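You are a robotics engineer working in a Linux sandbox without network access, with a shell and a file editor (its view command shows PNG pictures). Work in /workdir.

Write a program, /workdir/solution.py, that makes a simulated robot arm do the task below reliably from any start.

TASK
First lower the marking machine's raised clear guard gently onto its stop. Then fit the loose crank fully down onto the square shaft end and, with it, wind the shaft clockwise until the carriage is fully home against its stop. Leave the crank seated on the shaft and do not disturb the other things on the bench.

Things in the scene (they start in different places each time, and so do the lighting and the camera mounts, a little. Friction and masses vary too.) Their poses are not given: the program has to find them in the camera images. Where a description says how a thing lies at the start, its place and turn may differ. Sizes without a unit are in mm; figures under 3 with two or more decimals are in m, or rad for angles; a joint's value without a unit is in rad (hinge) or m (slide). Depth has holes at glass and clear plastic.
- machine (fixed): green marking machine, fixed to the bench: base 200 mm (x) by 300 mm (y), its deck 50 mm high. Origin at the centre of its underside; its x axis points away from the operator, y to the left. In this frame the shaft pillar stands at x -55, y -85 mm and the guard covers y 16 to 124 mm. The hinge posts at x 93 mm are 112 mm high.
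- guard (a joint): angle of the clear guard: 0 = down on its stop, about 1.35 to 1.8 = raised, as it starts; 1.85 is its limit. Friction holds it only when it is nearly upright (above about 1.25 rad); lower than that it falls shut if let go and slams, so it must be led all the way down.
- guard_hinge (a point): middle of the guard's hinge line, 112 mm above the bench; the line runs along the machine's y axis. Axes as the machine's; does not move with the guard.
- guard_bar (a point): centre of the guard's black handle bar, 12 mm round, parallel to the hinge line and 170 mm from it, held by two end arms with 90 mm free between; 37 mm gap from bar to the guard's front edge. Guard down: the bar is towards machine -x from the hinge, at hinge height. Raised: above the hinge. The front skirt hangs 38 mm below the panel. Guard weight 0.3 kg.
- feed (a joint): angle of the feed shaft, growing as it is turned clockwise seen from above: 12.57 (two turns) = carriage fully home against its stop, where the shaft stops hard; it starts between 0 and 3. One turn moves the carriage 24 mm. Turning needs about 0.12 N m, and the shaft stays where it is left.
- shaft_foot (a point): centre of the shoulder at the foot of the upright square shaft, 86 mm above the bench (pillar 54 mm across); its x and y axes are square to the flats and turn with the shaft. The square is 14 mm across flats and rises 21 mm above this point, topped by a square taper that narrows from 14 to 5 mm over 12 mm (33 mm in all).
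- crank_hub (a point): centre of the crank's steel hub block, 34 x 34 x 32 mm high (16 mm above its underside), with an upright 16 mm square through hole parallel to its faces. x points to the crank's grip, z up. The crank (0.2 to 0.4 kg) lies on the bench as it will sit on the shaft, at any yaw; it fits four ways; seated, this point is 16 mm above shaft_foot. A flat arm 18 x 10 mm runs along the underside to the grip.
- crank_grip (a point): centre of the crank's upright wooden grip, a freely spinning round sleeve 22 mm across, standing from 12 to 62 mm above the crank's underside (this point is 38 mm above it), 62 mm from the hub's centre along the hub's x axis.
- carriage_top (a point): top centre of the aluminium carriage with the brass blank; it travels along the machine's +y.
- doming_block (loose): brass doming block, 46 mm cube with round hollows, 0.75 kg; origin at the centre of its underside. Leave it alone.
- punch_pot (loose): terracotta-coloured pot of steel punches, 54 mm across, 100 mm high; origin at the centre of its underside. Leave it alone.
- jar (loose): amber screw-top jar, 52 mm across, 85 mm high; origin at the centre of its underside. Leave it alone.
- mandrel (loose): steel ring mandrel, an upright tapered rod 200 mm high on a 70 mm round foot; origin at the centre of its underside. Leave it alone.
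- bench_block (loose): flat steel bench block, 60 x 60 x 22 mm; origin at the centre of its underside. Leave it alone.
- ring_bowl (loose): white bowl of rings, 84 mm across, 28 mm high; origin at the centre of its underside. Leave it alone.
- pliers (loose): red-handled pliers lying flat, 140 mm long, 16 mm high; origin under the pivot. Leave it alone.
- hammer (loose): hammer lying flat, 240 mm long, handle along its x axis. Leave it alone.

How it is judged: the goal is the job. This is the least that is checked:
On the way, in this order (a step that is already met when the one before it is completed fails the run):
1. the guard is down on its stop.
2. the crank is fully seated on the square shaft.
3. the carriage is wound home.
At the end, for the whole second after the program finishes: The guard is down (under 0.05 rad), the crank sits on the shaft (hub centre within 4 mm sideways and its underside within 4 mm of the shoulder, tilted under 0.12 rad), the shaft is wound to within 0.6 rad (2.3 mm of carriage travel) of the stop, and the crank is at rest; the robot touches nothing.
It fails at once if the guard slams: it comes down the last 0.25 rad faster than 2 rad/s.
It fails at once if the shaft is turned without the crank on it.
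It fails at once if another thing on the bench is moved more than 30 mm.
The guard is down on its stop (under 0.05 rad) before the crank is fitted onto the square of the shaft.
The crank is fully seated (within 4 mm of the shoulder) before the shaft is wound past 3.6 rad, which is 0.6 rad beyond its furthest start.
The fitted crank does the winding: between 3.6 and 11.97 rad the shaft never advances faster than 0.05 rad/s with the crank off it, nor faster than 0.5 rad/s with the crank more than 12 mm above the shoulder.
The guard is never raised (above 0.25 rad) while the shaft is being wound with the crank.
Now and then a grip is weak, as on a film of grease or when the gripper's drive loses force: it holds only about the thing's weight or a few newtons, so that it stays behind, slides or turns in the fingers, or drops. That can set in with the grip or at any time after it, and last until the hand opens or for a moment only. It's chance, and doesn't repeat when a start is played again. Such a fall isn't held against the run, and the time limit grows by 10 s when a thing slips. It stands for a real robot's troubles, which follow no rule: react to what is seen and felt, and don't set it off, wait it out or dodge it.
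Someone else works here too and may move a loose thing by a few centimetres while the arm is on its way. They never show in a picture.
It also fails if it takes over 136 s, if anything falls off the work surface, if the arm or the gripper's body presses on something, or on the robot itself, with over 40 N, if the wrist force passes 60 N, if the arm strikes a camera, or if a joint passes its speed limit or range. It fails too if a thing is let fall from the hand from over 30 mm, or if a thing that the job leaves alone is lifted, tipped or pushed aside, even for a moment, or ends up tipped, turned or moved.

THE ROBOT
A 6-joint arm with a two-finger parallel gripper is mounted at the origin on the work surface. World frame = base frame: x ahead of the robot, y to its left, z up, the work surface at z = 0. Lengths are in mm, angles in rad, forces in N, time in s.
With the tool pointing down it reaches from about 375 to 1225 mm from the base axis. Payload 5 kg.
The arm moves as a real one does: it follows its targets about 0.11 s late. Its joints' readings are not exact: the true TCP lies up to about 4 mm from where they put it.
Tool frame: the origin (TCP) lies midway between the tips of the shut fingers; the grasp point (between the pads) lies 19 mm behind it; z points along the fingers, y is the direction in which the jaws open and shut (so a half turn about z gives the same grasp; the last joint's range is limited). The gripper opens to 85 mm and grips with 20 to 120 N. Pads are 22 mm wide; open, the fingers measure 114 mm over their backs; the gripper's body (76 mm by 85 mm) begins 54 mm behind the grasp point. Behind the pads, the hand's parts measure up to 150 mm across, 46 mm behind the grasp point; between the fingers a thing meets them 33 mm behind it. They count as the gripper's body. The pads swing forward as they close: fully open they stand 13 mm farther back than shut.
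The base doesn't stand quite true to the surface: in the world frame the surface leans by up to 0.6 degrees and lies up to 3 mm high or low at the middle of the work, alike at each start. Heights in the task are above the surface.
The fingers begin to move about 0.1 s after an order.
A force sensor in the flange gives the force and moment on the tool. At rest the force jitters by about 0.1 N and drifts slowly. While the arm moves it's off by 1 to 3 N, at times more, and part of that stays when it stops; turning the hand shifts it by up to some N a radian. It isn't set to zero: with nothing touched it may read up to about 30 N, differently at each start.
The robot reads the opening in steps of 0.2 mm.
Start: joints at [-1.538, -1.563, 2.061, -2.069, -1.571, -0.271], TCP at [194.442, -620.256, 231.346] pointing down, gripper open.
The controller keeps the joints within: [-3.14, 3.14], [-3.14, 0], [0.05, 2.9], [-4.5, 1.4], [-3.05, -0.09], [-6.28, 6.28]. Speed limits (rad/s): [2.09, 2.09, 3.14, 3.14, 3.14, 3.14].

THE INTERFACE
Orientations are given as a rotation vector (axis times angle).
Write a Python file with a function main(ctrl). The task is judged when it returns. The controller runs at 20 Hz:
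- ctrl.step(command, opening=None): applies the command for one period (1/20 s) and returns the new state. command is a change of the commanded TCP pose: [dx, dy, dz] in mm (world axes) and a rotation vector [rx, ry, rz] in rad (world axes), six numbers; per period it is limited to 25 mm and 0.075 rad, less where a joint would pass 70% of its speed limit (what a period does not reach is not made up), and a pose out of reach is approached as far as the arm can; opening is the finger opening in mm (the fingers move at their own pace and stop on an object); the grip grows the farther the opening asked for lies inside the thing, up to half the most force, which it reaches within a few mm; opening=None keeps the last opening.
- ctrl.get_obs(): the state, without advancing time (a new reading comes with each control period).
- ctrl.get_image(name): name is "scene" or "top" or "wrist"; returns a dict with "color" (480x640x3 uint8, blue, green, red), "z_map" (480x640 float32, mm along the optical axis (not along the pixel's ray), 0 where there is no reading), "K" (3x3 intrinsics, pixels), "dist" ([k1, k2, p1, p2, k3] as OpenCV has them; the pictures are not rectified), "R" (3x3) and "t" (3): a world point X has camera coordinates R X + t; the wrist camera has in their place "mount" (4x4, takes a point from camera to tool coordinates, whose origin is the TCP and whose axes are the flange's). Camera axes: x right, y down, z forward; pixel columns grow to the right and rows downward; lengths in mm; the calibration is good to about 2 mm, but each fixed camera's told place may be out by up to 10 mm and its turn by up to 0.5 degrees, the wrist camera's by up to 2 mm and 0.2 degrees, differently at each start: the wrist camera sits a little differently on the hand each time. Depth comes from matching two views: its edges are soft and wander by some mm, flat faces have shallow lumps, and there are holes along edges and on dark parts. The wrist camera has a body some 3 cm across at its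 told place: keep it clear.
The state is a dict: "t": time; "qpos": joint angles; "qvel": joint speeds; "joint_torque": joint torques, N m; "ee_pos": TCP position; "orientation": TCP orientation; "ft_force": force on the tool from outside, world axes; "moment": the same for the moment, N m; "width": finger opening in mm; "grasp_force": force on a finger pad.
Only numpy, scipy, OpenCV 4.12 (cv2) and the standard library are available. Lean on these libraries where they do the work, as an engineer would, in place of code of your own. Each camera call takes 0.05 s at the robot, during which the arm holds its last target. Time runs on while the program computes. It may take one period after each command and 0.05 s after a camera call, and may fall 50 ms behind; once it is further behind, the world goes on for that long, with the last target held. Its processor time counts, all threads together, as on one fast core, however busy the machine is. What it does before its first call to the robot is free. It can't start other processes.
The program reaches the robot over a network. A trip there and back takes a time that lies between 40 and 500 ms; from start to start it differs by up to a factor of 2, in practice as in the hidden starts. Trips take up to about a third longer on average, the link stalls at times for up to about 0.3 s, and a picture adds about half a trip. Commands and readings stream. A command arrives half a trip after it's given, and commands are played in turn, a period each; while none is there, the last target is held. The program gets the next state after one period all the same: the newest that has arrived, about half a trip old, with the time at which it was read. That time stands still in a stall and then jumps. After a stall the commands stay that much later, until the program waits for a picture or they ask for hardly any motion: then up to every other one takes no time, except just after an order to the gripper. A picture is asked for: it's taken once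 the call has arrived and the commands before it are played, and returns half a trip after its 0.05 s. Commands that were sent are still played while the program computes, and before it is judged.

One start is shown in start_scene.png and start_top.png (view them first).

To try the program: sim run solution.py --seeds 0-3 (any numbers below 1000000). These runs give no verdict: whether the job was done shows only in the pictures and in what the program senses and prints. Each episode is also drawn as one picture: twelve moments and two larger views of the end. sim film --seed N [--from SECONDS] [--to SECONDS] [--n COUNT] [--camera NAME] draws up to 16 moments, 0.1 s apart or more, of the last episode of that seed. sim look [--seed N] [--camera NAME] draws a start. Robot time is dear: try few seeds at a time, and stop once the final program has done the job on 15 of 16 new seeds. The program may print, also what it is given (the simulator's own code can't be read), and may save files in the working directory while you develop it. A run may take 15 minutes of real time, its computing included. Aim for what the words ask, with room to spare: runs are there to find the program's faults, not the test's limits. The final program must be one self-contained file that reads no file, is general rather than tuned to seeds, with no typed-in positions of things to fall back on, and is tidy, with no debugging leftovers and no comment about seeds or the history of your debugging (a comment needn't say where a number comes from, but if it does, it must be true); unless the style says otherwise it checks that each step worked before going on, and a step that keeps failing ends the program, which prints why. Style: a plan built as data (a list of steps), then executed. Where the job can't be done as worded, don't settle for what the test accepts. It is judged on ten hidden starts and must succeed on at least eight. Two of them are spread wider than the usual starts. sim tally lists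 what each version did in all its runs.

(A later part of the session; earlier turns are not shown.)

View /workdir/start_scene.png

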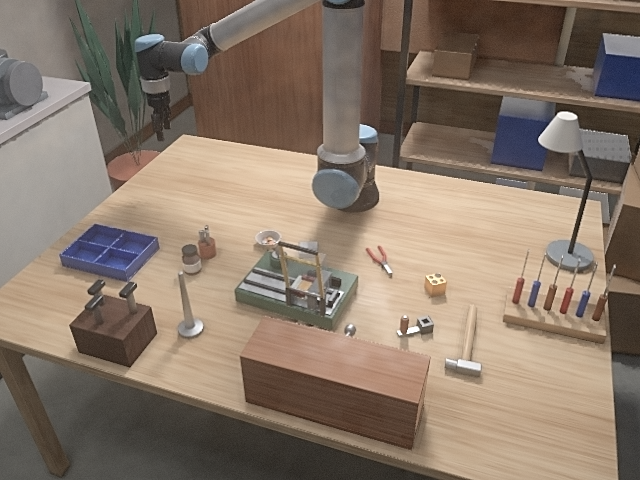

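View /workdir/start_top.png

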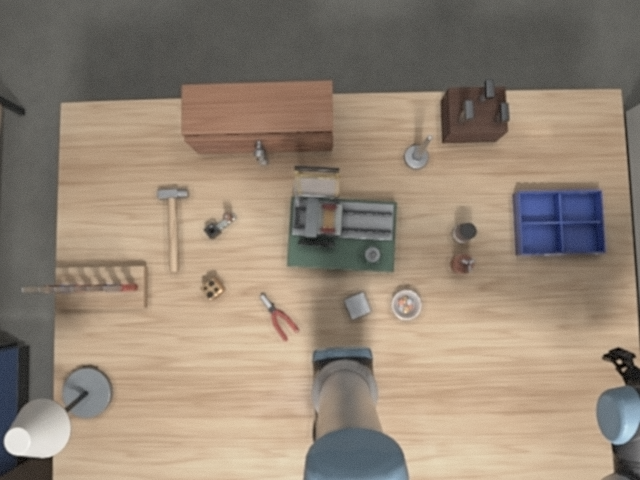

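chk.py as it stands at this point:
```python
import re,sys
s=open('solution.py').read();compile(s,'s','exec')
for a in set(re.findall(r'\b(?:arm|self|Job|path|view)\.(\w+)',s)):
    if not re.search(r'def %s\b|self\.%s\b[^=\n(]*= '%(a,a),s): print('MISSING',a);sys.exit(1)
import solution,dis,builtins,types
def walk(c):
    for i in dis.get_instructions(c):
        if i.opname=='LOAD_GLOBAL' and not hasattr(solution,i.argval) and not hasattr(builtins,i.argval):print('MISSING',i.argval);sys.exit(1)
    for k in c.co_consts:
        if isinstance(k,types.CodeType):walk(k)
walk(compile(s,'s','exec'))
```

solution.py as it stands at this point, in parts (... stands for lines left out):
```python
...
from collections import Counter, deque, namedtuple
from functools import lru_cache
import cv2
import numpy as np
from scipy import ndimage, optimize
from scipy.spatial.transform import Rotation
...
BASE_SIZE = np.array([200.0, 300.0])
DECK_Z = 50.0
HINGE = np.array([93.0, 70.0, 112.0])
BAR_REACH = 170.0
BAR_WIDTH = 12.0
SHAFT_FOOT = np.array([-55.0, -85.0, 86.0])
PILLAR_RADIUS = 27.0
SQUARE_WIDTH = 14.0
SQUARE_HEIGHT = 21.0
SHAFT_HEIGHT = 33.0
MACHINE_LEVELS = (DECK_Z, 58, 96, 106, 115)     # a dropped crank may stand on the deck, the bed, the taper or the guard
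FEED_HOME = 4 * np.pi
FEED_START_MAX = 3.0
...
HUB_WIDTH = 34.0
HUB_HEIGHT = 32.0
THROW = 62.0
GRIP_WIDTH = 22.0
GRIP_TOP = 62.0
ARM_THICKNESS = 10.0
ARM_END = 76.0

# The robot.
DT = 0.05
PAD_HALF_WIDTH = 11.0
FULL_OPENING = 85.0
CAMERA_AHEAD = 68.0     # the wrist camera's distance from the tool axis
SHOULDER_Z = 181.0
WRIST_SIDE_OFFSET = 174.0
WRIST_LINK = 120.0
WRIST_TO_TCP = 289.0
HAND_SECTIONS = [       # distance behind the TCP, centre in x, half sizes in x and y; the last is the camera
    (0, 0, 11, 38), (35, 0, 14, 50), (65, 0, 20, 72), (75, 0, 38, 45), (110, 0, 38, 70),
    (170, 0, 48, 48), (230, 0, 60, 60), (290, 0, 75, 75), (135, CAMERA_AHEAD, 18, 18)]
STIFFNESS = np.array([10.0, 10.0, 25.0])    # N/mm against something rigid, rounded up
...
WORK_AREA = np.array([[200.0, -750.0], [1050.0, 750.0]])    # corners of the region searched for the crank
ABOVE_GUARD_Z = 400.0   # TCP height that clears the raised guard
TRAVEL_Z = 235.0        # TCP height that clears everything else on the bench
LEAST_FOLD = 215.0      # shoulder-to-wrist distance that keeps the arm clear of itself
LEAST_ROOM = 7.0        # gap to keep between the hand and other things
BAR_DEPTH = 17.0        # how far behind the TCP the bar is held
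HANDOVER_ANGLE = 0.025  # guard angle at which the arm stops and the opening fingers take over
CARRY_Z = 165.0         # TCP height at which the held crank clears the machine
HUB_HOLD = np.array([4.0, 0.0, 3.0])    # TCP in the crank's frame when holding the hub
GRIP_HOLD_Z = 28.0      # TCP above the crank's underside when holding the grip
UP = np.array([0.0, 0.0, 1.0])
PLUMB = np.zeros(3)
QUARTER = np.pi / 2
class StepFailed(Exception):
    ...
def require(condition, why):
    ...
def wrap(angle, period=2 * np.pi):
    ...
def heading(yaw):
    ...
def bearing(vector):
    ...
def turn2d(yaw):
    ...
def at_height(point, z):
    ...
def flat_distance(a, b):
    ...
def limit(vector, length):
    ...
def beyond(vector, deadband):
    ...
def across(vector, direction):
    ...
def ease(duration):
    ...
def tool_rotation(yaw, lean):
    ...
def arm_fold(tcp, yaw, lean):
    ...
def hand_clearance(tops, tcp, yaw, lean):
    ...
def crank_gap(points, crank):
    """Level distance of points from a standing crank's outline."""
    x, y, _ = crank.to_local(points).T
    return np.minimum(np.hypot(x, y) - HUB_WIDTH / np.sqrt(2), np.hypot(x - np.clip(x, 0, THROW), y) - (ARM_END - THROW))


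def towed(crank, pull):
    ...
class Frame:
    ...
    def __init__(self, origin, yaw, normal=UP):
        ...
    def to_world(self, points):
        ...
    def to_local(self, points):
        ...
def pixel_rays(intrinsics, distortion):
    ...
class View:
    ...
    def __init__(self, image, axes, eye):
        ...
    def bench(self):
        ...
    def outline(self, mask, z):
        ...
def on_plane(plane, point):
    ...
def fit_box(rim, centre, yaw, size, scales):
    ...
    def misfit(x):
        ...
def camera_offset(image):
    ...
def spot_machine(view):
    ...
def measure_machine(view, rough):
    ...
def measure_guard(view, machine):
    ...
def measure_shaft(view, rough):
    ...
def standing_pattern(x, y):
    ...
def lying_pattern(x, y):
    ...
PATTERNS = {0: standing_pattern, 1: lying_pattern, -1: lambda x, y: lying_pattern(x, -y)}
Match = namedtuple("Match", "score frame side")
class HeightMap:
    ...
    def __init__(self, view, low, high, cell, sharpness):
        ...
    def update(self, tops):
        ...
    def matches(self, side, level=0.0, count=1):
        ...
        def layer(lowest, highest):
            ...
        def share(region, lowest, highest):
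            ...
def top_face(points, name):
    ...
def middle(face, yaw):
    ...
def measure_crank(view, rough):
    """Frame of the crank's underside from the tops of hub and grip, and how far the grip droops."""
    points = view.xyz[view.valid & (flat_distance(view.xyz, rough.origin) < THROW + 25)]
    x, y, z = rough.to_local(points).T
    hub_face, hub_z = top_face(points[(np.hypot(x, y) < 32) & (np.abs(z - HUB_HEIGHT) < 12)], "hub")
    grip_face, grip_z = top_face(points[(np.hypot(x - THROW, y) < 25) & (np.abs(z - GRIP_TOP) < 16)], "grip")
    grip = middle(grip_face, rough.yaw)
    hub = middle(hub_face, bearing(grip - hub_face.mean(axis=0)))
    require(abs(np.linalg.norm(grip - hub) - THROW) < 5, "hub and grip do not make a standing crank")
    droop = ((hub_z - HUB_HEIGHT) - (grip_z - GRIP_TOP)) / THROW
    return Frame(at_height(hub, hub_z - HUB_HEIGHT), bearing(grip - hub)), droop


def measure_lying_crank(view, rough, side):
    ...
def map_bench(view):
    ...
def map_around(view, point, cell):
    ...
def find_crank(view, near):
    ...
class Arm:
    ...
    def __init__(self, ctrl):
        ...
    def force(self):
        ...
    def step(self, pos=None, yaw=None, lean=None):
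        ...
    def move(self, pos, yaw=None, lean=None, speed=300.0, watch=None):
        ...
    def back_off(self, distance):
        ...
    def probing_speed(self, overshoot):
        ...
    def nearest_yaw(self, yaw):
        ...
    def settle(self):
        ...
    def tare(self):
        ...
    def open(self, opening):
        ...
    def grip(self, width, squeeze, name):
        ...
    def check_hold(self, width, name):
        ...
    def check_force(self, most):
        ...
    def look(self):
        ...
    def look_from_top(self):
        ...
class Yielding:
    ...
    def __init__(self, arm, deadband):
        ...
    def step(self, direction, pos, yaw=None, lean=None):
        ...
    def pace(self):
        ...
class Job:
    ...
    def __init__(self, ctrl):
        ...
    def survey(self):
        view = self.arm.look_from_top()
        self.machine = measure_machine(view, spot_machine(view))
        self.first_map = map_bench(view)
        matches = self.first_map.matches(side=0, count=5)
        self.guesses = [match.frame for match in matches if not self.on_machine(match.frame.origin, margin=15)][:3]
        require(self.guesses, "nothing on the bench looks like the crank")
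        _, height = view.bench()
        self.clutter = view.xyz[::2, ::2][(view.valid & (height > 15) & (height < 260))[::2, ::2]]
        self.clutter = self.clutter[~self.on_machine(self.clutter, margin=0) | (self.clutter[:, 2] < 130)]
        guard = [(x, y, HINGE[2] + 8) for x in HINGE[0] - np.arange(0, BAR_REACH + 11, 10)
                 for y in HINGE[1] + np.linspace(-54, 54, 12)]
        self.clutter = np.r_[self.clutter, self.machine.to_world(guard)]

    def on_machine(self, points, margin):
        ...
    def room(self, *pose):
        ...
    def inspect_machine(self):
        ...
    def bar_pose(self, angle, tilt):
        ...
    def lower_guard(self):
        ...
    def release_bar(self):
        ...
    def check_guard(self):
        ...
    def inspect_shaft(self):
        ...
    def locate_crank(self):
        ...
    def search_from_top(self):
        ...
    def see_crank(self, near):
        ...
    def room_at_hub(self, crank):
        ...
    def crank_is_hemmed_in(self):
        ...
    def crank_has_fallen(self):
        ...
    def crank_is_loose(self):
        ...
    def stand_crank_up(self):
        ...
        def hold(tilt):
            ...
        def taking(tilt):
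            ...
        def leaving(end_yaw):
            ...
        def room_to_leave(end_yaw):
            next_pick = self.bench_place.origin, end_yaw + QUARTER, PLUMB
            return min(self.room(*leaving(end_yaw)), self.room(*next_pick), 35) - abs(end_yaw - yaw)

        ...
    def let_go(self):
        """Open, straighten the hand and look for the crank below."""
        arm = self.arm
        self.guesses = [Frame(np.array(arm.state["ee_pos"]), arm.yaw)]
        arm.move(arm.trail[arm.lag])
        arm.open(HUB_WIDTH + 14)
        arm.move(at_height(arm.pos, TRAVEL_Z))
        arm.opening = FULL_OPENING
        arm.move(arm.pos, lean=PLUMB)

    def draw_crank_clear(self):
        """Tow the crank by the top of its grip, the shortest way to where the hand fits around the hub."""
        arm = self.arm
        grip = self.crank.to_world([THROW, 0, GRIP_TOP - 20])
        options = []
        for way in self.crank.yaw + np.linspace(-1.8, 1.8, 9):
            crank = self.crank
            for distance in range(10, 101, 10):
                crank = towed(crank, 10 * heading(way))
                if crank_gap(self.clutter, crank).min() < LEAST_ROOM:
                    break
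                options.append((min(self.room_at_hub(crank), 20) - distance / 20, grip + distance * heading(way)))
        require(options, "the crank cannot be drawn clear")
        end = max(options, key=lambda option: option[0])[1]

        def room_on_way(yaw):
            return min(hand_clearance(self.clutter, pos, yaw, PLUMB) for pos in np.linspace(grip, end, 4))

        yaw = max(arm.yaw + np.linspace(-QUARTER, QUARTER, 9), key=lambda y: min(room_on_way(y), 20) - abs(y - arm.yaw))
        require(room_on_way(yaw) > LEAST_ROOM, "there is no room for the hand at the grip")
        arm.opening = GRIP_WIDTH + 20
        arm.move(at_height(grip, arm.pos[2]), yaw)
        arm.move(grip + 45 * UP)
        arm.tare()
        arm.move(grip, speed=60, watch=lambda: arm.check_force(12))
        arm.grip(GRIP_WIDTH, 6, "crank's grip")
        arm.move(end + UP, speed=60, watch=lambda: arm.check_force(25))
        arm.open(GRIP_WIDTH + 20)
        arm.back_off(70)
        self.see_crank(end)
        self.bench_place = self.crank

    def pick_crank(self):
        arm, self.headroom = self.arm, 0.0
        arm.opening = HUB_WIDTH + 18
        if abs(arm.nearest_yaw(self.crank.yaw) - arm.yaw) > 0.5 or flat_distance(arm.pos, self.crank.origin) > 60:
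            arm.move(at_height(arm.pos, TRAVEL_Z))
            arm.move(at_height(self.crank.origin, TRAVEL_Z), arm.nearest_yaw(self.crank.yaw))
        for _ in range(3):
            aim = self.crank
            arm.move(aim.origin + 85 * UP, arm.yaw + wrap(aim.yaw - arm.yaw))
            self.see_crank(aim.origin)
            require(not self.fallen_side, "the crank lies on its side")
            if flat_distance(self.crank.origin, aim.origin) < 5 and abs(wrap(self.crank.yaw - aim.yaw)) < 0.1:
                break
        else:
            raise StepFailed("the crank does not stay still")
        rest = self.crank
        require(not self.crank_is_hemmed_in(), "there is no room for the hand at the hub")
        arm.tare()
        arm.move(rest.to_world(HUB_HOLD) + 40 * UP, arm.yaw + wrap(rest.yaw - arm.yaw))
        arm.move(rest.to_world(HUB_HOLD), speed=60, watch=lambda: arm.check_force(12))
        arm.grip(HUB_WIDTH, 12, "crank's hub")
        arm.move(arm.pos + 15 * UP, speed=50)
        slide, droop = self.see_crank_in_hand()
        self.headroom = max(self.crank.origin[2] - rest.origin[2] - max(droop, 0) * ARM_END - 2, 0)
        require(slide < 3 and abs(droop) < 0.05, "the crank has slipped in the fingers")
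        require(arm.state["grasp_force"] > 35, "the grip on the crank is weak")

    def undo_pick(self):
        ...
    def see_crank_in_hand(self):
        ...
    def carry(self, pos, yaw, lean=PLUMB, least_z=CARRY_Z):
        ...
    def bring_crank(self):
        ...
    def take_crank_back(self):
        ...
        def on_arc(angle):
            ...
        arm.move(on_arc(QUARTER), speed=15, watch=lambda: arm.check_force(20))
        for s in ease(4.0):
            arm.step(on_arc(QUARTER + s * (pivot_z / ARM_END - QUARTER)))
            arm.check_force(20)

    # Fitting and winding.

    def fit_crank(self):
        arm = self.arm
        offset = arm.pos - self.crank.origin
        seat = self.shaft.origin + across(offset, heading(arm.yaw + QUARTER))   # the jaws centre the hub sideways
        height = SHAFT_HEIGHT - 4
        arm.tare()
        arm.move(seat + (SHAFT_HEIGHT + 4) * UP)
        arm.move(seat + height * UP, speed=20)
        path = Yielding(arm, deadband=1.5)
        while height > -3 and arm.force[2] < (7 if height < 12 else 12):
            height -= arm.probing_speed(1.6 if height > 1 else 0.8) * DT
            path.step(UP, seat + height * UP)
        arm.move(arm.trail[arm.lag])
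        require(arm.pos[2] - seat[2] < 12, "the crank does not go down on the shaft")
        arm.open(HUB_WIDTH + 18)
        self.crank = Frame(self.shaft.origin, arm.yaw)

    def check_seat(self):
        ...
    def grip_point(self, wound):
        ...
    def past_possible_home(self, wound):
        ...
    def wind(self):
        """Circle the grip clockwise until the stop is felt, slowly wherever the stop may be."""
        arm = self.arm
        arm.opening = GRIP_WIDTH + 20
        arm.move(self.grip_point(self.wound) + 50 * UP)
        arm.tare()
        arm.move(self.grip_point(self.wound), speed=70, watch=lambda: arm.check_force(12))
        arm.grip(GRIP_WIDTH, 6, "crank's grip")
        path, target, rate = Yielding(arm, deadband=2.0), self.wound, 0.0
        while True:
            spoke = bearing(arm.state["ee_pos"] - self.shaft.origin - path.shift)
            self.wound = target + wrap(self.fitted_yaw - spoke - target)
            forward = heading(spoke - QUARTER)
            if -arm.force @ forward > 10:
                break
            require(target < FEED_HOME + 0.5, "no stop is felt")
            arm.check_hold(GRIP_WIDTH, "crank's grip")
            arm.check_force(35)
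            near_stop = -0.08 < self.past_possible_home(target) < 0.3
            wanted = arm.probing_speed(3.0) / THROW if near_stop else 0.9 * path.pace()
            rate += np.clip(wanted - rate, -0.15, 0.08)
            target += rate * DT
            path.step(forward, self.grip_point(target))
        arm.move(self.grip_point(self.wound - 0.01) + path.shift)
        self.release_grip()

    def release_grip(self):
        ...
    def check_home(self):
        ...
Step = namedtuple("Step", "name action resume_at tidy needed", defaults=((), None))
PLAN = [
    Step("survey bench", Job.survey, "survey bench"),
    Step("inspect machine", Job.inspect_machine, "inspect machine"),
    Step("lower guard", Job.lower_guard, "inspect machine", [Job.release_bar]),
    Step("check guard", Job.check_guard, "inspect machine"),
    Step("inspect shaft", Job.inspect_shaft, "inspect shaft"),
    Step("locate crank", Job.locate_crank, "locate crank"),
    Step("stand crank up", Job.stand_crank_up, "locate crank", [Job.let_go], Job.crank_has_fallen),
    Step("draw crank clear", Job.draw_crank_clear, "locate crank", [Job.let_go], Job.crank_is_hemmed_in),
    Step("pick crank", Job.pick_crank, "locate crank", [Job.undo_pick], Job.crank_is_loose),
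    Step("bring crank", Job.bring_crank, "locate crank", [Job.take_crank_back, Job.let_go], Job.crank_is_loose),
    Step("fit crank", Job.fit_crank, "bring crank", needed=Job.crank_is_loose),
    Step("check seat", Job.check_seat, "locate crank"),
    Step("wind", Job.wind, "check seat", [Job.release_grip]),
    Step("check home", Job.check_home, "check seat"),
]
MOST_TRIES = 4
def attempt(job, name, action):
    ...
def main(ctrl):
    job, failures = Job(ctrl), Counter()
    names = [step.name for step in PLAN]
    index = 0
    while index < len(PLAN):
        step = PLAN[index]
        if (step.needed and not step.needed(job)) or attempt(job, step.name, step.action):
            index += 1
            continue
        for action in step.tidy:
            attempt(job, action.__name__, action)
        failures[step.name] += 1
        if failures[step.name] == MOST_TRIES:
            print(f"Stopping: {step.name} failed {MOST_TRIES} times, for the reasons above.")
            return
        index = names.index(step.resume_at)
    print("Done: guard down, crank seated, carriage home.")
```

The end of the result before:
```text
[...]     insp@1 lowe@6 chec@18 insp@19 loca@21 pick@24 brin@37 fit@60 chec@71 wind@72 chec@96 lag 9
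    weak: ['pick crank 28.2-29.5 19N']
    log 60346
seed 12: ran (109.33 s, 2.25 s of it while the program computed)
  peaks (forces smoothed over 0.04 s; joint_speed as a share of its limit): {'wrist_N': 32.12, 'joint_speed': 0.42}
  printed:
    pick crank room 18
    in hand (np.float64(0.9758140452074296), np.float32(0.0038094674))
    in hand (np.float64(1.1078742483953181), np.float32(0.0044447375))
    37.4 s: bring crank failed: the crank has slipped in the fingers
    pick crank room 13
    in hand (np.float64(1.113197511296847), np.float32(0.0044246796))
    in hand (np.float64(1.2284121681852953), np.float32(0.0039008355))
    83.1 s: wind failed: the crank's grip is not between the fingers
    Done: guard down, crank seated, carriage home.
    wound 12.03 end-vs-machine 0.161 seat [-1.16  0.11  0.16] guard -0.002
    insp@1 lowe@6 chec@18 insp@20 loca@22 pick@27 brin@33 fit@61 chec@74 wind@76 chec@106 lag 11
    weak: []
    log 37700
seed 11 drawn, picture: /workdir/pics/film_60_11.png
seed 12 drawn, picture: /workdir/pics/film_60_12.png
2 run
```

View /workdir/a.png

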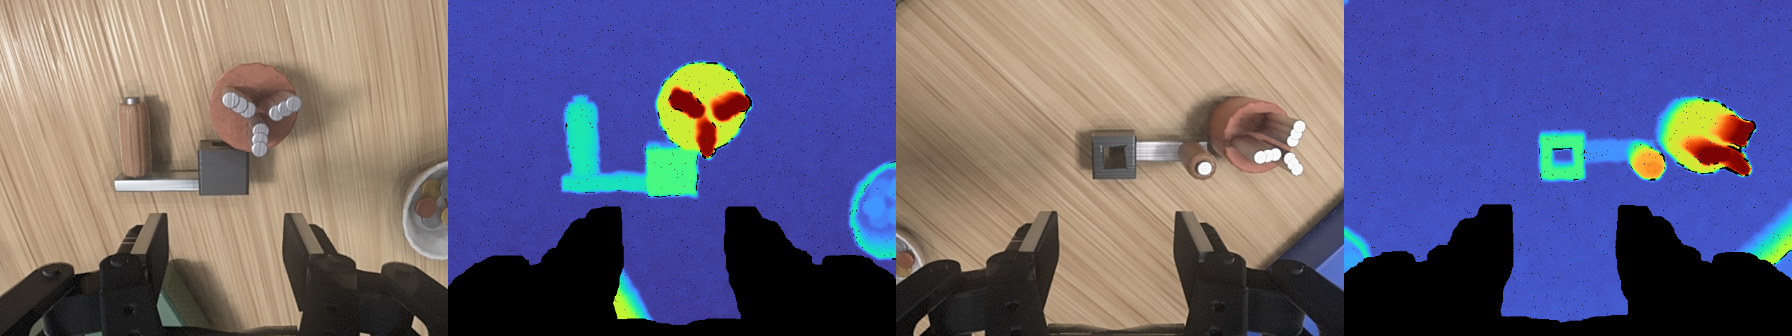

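```bash
cd /workdir; python3 - <<'E'
s=open('solution.py').read()
def rep(a,b):
    global s
    assert a in s,a
    s=s.replace(a,b)
rep("""            next_pick = self.bench_place.origin, end_yaw + QUARTER, PLUMB
            return min(self.room(*leaving(end_yaw)), self.room(*next_pick), 35) - abs(end_yaw - yaw)
""","""            crank = Frame(self.bench_place.origin, end_yaw - self.fallen_side * QUARTER)
            gaps = self.room(*leaving(end_yaw)), self.room_at_hub(crank), crank_gap(self.clutter, crank).min()
            return min(gaps) - abs(end_yaw - yaw)
""")
rep("(np.hypot(x - THROW, y) < 25)","(np.hypot(x - THROW, y) < 20)")
rep("-0.08 < self.past_possible_home(target) < 0.3","-0.12 < self.past_possible_home(target) < 0.35")
rep("""        arm.move(seat + (SHAFT_HEIGHT + 4) * UP)
""","""        arm.move(seat + (SHAFT_HEIGHT + 4) * UP)
        arm.check_hold(HUB_WIDTH, "crank's hub")
""")
rep("        arm.move(at_height(grip, arm.pos[2]), yaw)\n","        arm.move(at_height(arm.pos, TRAVEL_Z))\n        arm.move(at_height(grip, TRAVEL_Z), yaw)\n")
rep("aim.origin + 85 * UP","aim.origin + (GRIP_TOP + 13) * UP")
rep("""        matches = self.first_map.matches(side=0, count=5)
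        self.guesses = [match.frame for match in matches if not self.on_machine(match.frame.origin, margin=15)][:3]
""","""        self.guesses = [frame for _, frame, _ in self.first_map.matches(side=0, count=5)
                        if not self.on_machine(frame.origin, margin=15) and np.linalg.norm(frame.origin) > LEAST_REACH]
""")
rep("SHOULDER_Z =","LEAST_REACH = 375.0\nSHOULDER_Z =")
rep("    def fit_crank(self):\n",'    def fit_crank(self):\n        """Lower the hub onto the shoulder, giving way sideways so that the taper centres it."""\n')
open('solution.py','w').write(s)
E
python3 chk.py; awk 'length>120{print FILENAME": "FNR" "length}' solution.py; sed -n '1,70p' solution.py; sed -n '/^class Arm/,/^class Job/p;/# Fitting and/,/^# A step/p' solution.py
```

```text
solution.py: 151 121
"""Lower the marking machine's guard, fit the crank and wind the carriage home.

The job is the list PLAN at the end of the file. Each step acts and then checks
its result; a step that fails names the step from which the job is taken up again.
Units: mm, rad, N, s.
"""
from collections import Counter, deque, namedtuple
from functools import lru_cache

import cv2
import numpy as np
from scipy import ndimage, optimize
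from scipy.spatial.transform import Rotation

# The machine, in its own frame.
BASE_SIZE = np.array([200.0, 300.0])
DECK_Z = 50.0
HINGE = np.array([93.0, 70.0, 112.0])
BAR_REACH = 170.0
BAR_WIDTH = 12.0
SHAFT_FOOT = np.array([-55.0, -85.0, 86.0])
PILLAR_RADIUS = 27.0
SQUARE_WIDTH = 14.0
SQUARE_HEIGHT = 21.0
SHAFT_HEIGHT = 33.0
MACHINE_LEVELS = (DECK_Z, 58, 96, 106, 115)     # a dropped crank may stand on the deck, the bed, the taper or the guard
FEED_HOME = 4 * np.pi
FEED_START_MAX = 3.0

# The crank, from the centre of the hub's underside.
HUB_WIDTH = 34.0
HUB_HEIGHT = 32.0
THROW = 62.0
GRIP_WIDTH = 22.0
GRIP_TOP = 62.0
ARM_THICKNESS = 10.0
ARM_END = 76.0

# The robot.
DT = 0.05
PAD_HALF_WIDTH = 11.0
FULL_OPENING = 85.0
CAMERA_AHEAD = 68.0     # the wrist camera's distance from the tool axis
LEAST_REACH = 375.0
SHOULDER_Z = 181.0
WRIST_SIDE_OFFSET = 174.0
WRIST_LINK = 120.0
WRIST_TO_TCP = 289.0
HAND_SECTIONS = [       # distance behind the TCP, centre in x, half sizes in x and y; the last is the camera
    (0, 0, 11, 38), (35, 0, 14, 50), (65, 0, 20, 72), (75, 0, 38, 45), (110, 0, 38, 70),
    (170, 0, 48, 48), (230, 0, 60, 60), (290, 0, 75, 75), (135, CAMERA_AHEAD, 18, 18)]
STIFFNESS = np.array([10.0, 10.0, 25.0])    # N/mm against something rigid, rounded up

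# Choices.
WORK_AREA = np.array([[200.0, -750.0], [1050.0, 750.0]])    # corners of the region searched for the crank
ABOVE_GUARD_Z = 400.0   # TCP height that clears the raised guard
TRAVEL_Z = 235.0        # TCP height that clears everything else on the bench
LEAST_FOLD = 215.0      # shoulder-to-wrist distance that keeps the arm clear of itself
LEAST_ROOM = 7.0        # gap to keep between the hand and other things
BAR_DEPTH = 17.0        # how far behind the TCP the bar is held
HANDOVER_ANGLE = 0.025  # guard angle at which the arm stops and the opening fingers take over
CARRY_Z = 165.0         # TCP height at which the held crank clears the machine
HUB_HOLD = np.array([4.0, 0.0, 3.0])    # TCP in the crank's frame when holding the hub
GRIP_HOLD_Z = 28.0      # TCP above the crank's underside when holding the grip

UP = np.array([0.0, 0.0, 1.0])
PLUMB = np.zeros(3)
QUARTER = np.pi / 2


class Arm:
    """Keeps the commanded pose (place, yaw, lean) and moves it smoothly."""

    def __init__(self, ctrl):
        self.ctrl = ctrl
        self.state = ctrl.get_obs()
        self.pos = np.array(self.state["ee_pos"])
        self.rotation = Rotation.from_rotvec(self.state["orientation"])
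        self.yaw, self.lean = bearing(self.rotation.apply([1, 0, 0])), PLUMB
        self.opening = FULL_OPENING
        self.force_zero = np.array(self.state["ft_force"])
        self.camera_offsets = []
        self.trail = deque([self.pos], maxlen=25)   # commanded places, newest first
        self.stale = 0                              # periods without a new reading
        self.lag = 10                               # periods from a command to the reading of its effect

    @property
    def force(self):
        return self.state["ft_force"] - self.force_zero

    def step(self, pos=None, yaw=None, lean=None):
        pos = self.pos if pos is None else pos
        self.yaw = self.yaw if yaw is None else yaw
        self.lean = self.lean if lean is None else lean
        rotation = tool_rotation(self.yaw, self.lean)
        command = np.r_[pos - self.pos, (rotation * self.rotation.inv()).as_rotvec()]
        state = self.ctrl.step(command, self.opening)
        self.stale = self.stale + 1 if state["t"] == self.state["t"] else 0
        self.state = state
        self.pos, self.rotation = pos, rotation
        self.trail.appendleft(pos)
        gaps = np.linalg.norm(np.array(self.trail) - self.state["ee_pos"], axis=1)
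        age = gaps.argmin()
        if 1 < age < len(gaps) - 1 and gaps[age - 1] + gaps[age + 1] > 3:
            self.lag = int(age) + 1

    def move(self, pos, yaw=None, lean=None, speed=300.0, watch=None):
        """Straight move; watch is called each period and may raise StepFailed."""
        start = np.r_[self.pos, self.yaw, self.lean]
        change = np.r_[pos, self.yaw if yaw is None else yaw, self.lean if lean is None else lean] - start
        distance, angle = np.linalg.norm(change[:3]), abs(change[3]) + 1.5 * np.linalg.norm(change[4:])
        for s in ease(max(QUARTER * distance / speed, QUARTER * angle / 1.3, np.sqrt(distance / 250), np.sqrt(angle))):
            pose = start + s * change
            self.step(pose[:3], pose[3], pose[4:])
            if watch:
                watch()

    def back_off(self, distance):
        self.move(self.pos - distance * self.rotation.apply(UP), speed=120)

    def probing_speed(self, overshoot):
        """Speed at which the arm goes no more than overshoot mm past a contact before it is felt."""
        return 0.0 if self.stale > 1 else overshoot / (self.lag * DT)

    def nearest_yaw(self, yaw):
        """The same heading, reached by the shorter turn if the last joint has room for it."""
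        nearest = self.yaw + wrap(yaw - self.yaw)
        return nearest if abs(nearest) < 4.0 else wrap(yaw)

    def settle(self):
        """Wait until the readings, which come late, show the arm at rest on its target."""
        for _ in range(25):
            self.step()
            if np.linalg.norm(self.state["ee_pos"] - self.pos) < 0.6 and np.abs(self.state["qvel"]).max() < 0.015:
                return

    def tare(self):
        self.settle()
        self.force_zero = np.array(self.state["ft_force"])

    def open(self, opening):
        self.opening = opening
        for _ in range(50):
            self.step()
            if self.state["width"] > opening - 3:
                return
        raise StepFailed("the fingers do not open")

    def grip(self, width, squeeze, name):
        """Close on a thing of known width, asking for squeeze mm less than that."""
        self.opening = width - squeeze
        widths = {}
        for _ in range(50):
            self.step()
            widths[self.state["t"]] = self.state["width"]
            recent = list(widths.values())[-5:]
            if len(recent) == 5 and np.ptp(recent) < 0.3 and recent[-1] < width + 4:
                break
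        self.check_hold(width, name)

    def check_hold(self, width, name):
        require(abs(self.state["width"] - width) < 3.5, f"the {name} is not between the fingers")

    def check_force(self, most):
        require(np.linalg.norm(self.force) < most, "the hand meets unexpected resistance")

    def look(self):
        """View from the wrist camera, taken at rest, with the fingers left out."""
        for _ in range(6):
            self.step()
        image = self.ctrl.get_image("wrist")
        self.settle()
        if self.state["width"] > FULL_OPENING - 1 and (offset := camera_offset(image)) is not None:
            self.camera_offsets.append(offset)
        axes = image["mount"][:3, :3]
        eye = image["mount"][:3, 3] - (np.mean(self.camera_offsets, axis=0) if self.camera_offsets else 0.0)
        tool = Rotation.from_rotvec(self.state["orientation"]).as_matrix()
        view = View(image, tool @ axes, tool @ eye + self.state["ee_pos"])
        x, y, z = cv2.split(View(image, axes, eye).xyz)
        fingers = (np.abs(x) < PAD_HALF_WIDTH + 4) & (np.abs(y) > self.state["width"] / 2 - 1) & (z < 0)
        hand = view.valid & (fingers | ((np.abs(x) < 40) & (z < -36)))
        if self.state["grasp_force"] < 1:   # nothing held: drop the smeared depth around the hand too
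            hand = cv2.dilate(np.uint8(hand), np.ones((21, 21), np.uint8)) > 0
        view.valid &= ~hand
        return view

    def look_from_top(self):
        image = self.ctrl.get_image("top")
        return View(image, image["R"].T, -image["R"].T @ image["t"])


class Yielding:
    """Steps the arm along a path while giving way to the forces across it.

    Readings come late, so each is paired with the shift that was in use when it
    was taken; this keeps the correction stable over a slow link."""

    def __init__(self, arm, deadband):
        self.arm, self.deadband = arm, deadband
        self.shift = np.zeros(3)
        self.past = deque([self.shift] * arm.trail.maxlen, arm.trail.maxlen)

    def step(self, direction, pos, yaw=None, lean=None):
        """direction is that of the path where the last reading was taken."""
        arm = self.arm
        wanted = self.past[arm.lag - 1] + beyond(across(arm.force, direction), self.deadband) / STIFFNESS
        self.shift = self.shift + limit(0.3 * across(wanted - self.shift, direction), 0.4)
        self.past.appendleft(self.shift)
        arm.step(pos + self.shift, yaw, lean)

    def pace(self):
        """Share of full speed: the path slows down while the force is high."""
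        return np.clip(1 - (np.linalg.norm(self.arm.force) - 10) / 12, 0.1, 1)


# ---------------------------------------------------------------- the steps

class Job:
    # Fitting and winding.

    def fit_crank(self):
        """Lower the hub onto the shoulder, giving way sideways so that the taper centres it."""
        arm = self.arm
        offset = arm.pos - self.crank.origin
        seat = self.shaft.origin + across(offset, heading(arm.yaw + QUARTER))   # the jaws centre the hub sideways
        height = SHAFT_HEIGHT - 4
        arm.tare()
        arm.move(seat + (SHAFT_HEIGHT + 4) * UP)
        arm.check_hold(HUB_WIDTH, "crank's hub")
        arm.move(seat + height * UP, speed=20)
        path = Yielding(arm, deadband=1.5)
        while height > -3 and arm.force[2] < (7 if height < 12 else 12):
            height -= arm.probing_speed(1.6 if height > 1 else 0.8) * DT
            path.step(UP, seat + height * UP)
        arm.move(arm.trail[arm.lag])
        require(arm.pos[2] - seat[2] < 12, "the crank does not go down on the shaft")
        arm.open(HUB_WIDTH + 18)
        self.crank = Frame(self.shaft.origin, arm.yaw)

    def check_seat(self):
        arm, expected = self.arm, Frame(self.shaft.origin, self.crank.yaw)
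        self.guesses = [expected]
        arm.move(at_height(arm.pos, max(arm.pos[2], self.shaft.origin[2] + GRIP_TOP + 25)))
        arm.move(self.shaft.origin + (GRIP_TOP + 40) * UP + 25 * (heading(expected.yaw) - heading(arm.yaw)))
        self.crank, droop = measure_crank(arm.look(), expected)
        require(not self.crank_is_loose() and abs(droop) < 0.08, "the crank is not seated on the shaft")
        if self.fitted_yaw is None:
            self.fitted_yaw = self.crank.yaw
        self.wound += wrap(self.fitted_yaw - self.wound - self.crank.yaw)

    def grip_point(self, wound):
        return self.shaft.to_world(THROW * heading(self.fitted_yaw - wound - self.shaft.yaw) + GRIP_HOLD_Z * UP)

    def past_possible_home(self, wound):
        """How far the crank is past the nearest turn at which the shaft can be home.

        At home the shaft's flats are square to the machine, so home is one of a few quarter turns."""
        earliest = FEED_HOME - FEED_START_MAX - 0.1
        earliest += (self.fitted_yaw - self.machine.yaw - earliest) % QUARTER
        return wound - earliest if wound < earliest else wrap(wound - earliest, QUARTER)

    def wind(self):
        """Circle the grip clockwise until the stop is felt, slowly wherever the stop may be."""
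        arm = self.arm
        arm.opening = GRIP_WIDTH + 20
        arm.move(self.grip_point(self.wound) + 50 * UP)
        arm.tare()
        arm.move(self.grip_point(self.wound), speed=70, watch=lambda: arm.check_force(12))
        arm.grip(GRIP_WIDTH, 6, "crank's grip")
        path, target, rate = Yielding(arm, deadband=2.0), self.wound, 0.0
        while True:
            spoke = bearing(arm.state["ee_pos"] - self.shaft.origin - path.shift)
            self.wound = target + wrap(self.fitted_yaw - spoke - target)
            forward = heading(spoke - QUARTER)
            if -arm.force @ forward > 10:
                break
            require(target < FEED_HOME + 0.5, "no stop is felt")
            arm.check_hold(GRIP_WIDTH, "crank's grip")
            arm.check_force(35)
            near_stop = -0.12 < self.past_possible_home(target) < 0.35
            wanted = arm.probing_speed(3.0) / THROW if near_stop else 0.9 * path.pace()
            rate += np.clip(wanted - rate, -0.15, 0.08)
            target += rate * DT
            path.step(forward, self.grip_point(target))
        arm.move(self.grip_point(self.wound - 0.01) + path.shift)
        self.release_grip()

    def release_grip(self):
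        self.crank = Frame(self.shaft.origin, self.fitted_yaw - self.wound)
        self.arm.open(GRIP_WIDTH + 20)

    def check_home(self):
        """The crank leads the shaft by the play of its hole, about 0.13 rad."""
        self.check_seat()
        require(0.03 < self.past_possible_home(self.wound) < 0.25, "the shaft stopped short of home")


# A step: its name, what to do, where to take the job up again if it fails, what to
```

```bash
cd /workdir; python3 - <<'E'
s=open('solution.py').read()
def rep(a,b):
    global s
    assert a in s,a
    s=s.replace(a,b)
rep("PILLAR_RADIUS = 27.0\n","")
rep("    return np.minimum(np.hypot(x, y) - HUB_WIDTH / np.sqrt(2), np.hypot(x - np.clip(x, 0, THROW), y) - (ARM_END - THROW))","    from_arm = np.hypot(x - np.clip(x, 0, THROW), y) - (ARM_END - THROW)\n    return np.minimum(np.hypot(x, y) - HUB_WIDTH / np.sqrt(2), from_arm)")
rep("    return Frame(at_height(hub, hub_z - HUB_HEIGHT), bearing(grip - hub)), droop","    yaw = bearing(grip - hub)\n    return Frame(at_height(hub, hub_z) - HUB_HEIGHT * (UP + droop * heading(yaw)), yaw), droop")
rep('''        self.settle()
        if self.state["width"] > FULL''','''        self.settle()
        if np.linalg.norm(self.state["ee_pos"] - self.pos) > 1.5:   # the controller cut a command short
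            self.pos, self.rotation = np.array(self.state["ee_pos"]), Rotation.from_rotvec(self.state["orientation"])
        if self.state["width"] > FULL''')
rep('''    print("Done: guard down, crank seated, carriage home.")''','''    print(f"Done: guard at {job.guard_angle:.3f} rad, "
          f"crank {np.linalg.norm(job.crank.origin - job.shaft.origin):.1f} mm from the shaft's foot "
          f"and turned {job.wound:.2f} rad to the stop.")''')
open('solution.py','w').write(s)
E
python3 chk.py && sim run solution.py --seeds 100-107 | grep -v printed
```

```text
seed 100: ran (71.67 s, 1.57 s of it while the program computed)
  peaks (forces smoothed over 0.04 s; joint_speed as a share of its limit): {'wrist_N': 16.08, 'joint_speed': 0.41}
    Done: guard at -0.009 rad, crank 1.3 mm from the shaft's foot and turned 10.89 rad to the stop.
seed 101: ran (71.43 s, 1.56 s of it while the program computed)
  peaks (forces smoothed over 0.04 s; joint_speed as a share of its limit): {'wrist_N': 23.82, 'joint_speed': 0.36}
    Done: guard at -0.000 rad, crank 0.7 mm from the shaft's foot and turned 9.92 rad to the stop.
seed 102: ran (85.85 s, 2.12 s of it while the program computed)
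  peaks (forces smoothed over 0.04 s; joint_speed as a share of its limit): {'wrist_N': 20.56, 'joint_speed': 0.4}; upsets: ['crank was moved 26 mm at 26.0 s']
    32.9 s: pick crank failed: the crank's hub is not where it should be
    Done: guard at 0.007 rad, crank 0.8 mm from the shaft's foot and turned 11.28 rad to the stop.
seed 103: ran (84.93 s, 1.52 s of it while the program computed)
  peaks (forces smoothed over 0.04 s; joint_speed as a share of its limit): {'wrist_N': 18.15, 'joint_speed': 0.33}; upsets: ['crank was moved 18 mm at 14.7 s']
    Done: guard at -0.003 rad, crank 0.5 mm from the shaft's foot and turned 12.41 rad to the stop.
seed 104: ran (70.81 s, 1.52 s of it while the program computed)
  peaks (forces smoothed over 0.04 s; joint_speed as a share of its limit): {'wrist_N': 17.3, 'joint_speed': 0.41}
    Done: guard at -0.002 rad, crank 1.4 mm from the shaft's foot and turned 10.41 rad to the stop.
seed 105: ran (76.38 s, 1.83 s of it while the program computed)
  peaks (forces smoothed over 0.04 s; joint_speed as a share of its limit): {'wrist_N': 34.91, 'joint_speed': 0.51}; upsets: ['crank was moved 29 mm at 25.9 s']
    Done: guard at 0.003 rad, crank 1.2 mm from the shaft's foot and turned 12.10 rad to the stop.
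seed 106: ran (81.27 s, 1.52 s of it while the program computed)
  peaks (forces smoothed over 0.04 s; joint_speed as a share of its limit): {'wrist_N': 15.14, 'joint_speed': 0.52}
    Done: guard at -0.004 rad, crank 1.3 mm from the shaft's foot and turned 12.33 rad to the stop.
seed 107: ran (84.5 s, 1.52 s of it while the program computed)
  peaks (forces smoothed over 0.04 s; joint_speed as a share of its limit): {'wrist_N': 13.92, 'joint_speed': 0.34}
    Done: guard at 0.003 rad, crank 1.4 mm from the shaft's foot and turned 12.47 rad to the stop.
seed 100 drawn, picture: /workdir/pics/film_68_100.png
seed 101 drawn, picture: /workdir/pics/film_68_101.png
seed 102 drawn, picture: /workdir/pics/film_68_102.png
seed 103 drawn, picture: /workdir/pics/film_68_103.png
seed 104 drawn, picture: /workdir/pics/film_68_104.png
seed 105 drawn, picture: /workdir/pics/film_68_105.png
seed 106 drawn, picture: /workdir/pics/film_68_106.png
seed 107 drawn, picture: /workdir/pics/film_68_107.png
8 run
```

```bash
cd /workdir; sim run solution.py --seeds 108-115 | grep -v 'printed\|drawn'; sim film --seed 105 --camera top --n 2; sim film --seed 105 --camera wrist --from 14 --to 19 --n 12
```

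```text
seed 108: ran (80.79 s, 1.57 s of it while the program computed)
  peaks (forces smoothed over 0.04 s; joint_speed as a share of its limit): {'wrist_N': 15.68, 'joint_speed': 0.54}; upsets: ['crank was moved 27 mm at 14.5 s']
    0.0 s: survey bench failed: the machine's outline does not fit
    Done: guard at 0.000 rad, crank 1.8 mm from the shaft's foot and turned 12.49 rad to the stop.
seed 109: ran (83.23 s, 1.52 s of it while the program computed)
  peaks (forces smoothed over 0.04 s; joint_speed as a share of its limit): {'wrist_N': 14.88, 'joint_speed': 0.55}
    Done: guard at 0.007 rad, crank 0.9 mm from the shaft's foot and turned 12.13 rad to the stop.
seed 110: ran (97.56 s, 1.98 s of it while the program computed)
  peaks (forces smoothed over 0.04 s; joint_speed as a share of its limit): {'wrist_N': 31.65, 'joint_speed': 0.38}
    36.2 s: bring crank failed: the crank has slipped in the fingers
    Done: guard at -0.007 rad, crank 0.4 mm from the shaft's foot and turned 10.10 rad to the stop.
seed 111: ran (86.63 s, 1.48 s of it while the program computed)
  peaks (forces smoothed over 0.04 s; joint_speed as a share of its limit): {'wrist_N': 20.48, 'joint_speed': 0.32}
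    Done: guard at -0.005 rad, crank 0.7 mm from the shaft's foot and turned 12.41 rad to the stop.
seed 112: ran (82.43 s, 1.62 s of it while the program computed)
  peaks (forces smoothed over 0.04 s; joint_speed as a share of its limit): {'wrist_N': 14.34, 'joint_speed': 0.42}
    Done: guard at 0.001 rad, crank 0.7 mm from the shaft's foot and turned 11.14 rad to the stop.
seed 113: ran (70.22 s, 1.5 s of it while the program computed)
  peaks (forces smoothed over 0.04 s; joint_speed as a share of its limit): {'wrist_N': 22.79, 'joint_speed': 0.33}
    Done: guard at 0.013 rad, crank 1.2 mm from the shaft's foot and turned 9.73 rad to the stop.
seed 114: ran (77.28 s, 1.62 s of it while the program computed)
  peaks (forces smoothed over 0.04 s; joint_speed as a share of its limit): {'wrist_N': 26.4, 'joint_speed': 0.51}
    Done: guard at 0.008 rad, crank 1.4 mm from the shaft's foot and turned 10.69 rad to the stop.
seed 115: ran (80.28 s, 2.27 s of it while the program computed)
  peaks (forces smoothed over 0.04 s; joint_speed as a share of its limit): {'wrist_N': 31.27, 'joint_speed': 0.35}
    28.6 s: pick crank failed: there is no room for the hand at the hub
    Done: guard at 0.009 rad, crank 1.5 mm from the shaft's foot and turned 12.35 rad to the stop.
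8 run
picture: /workdir/pics/part_0_105.png
picture: /workdir/pics/part_1_105.png
```

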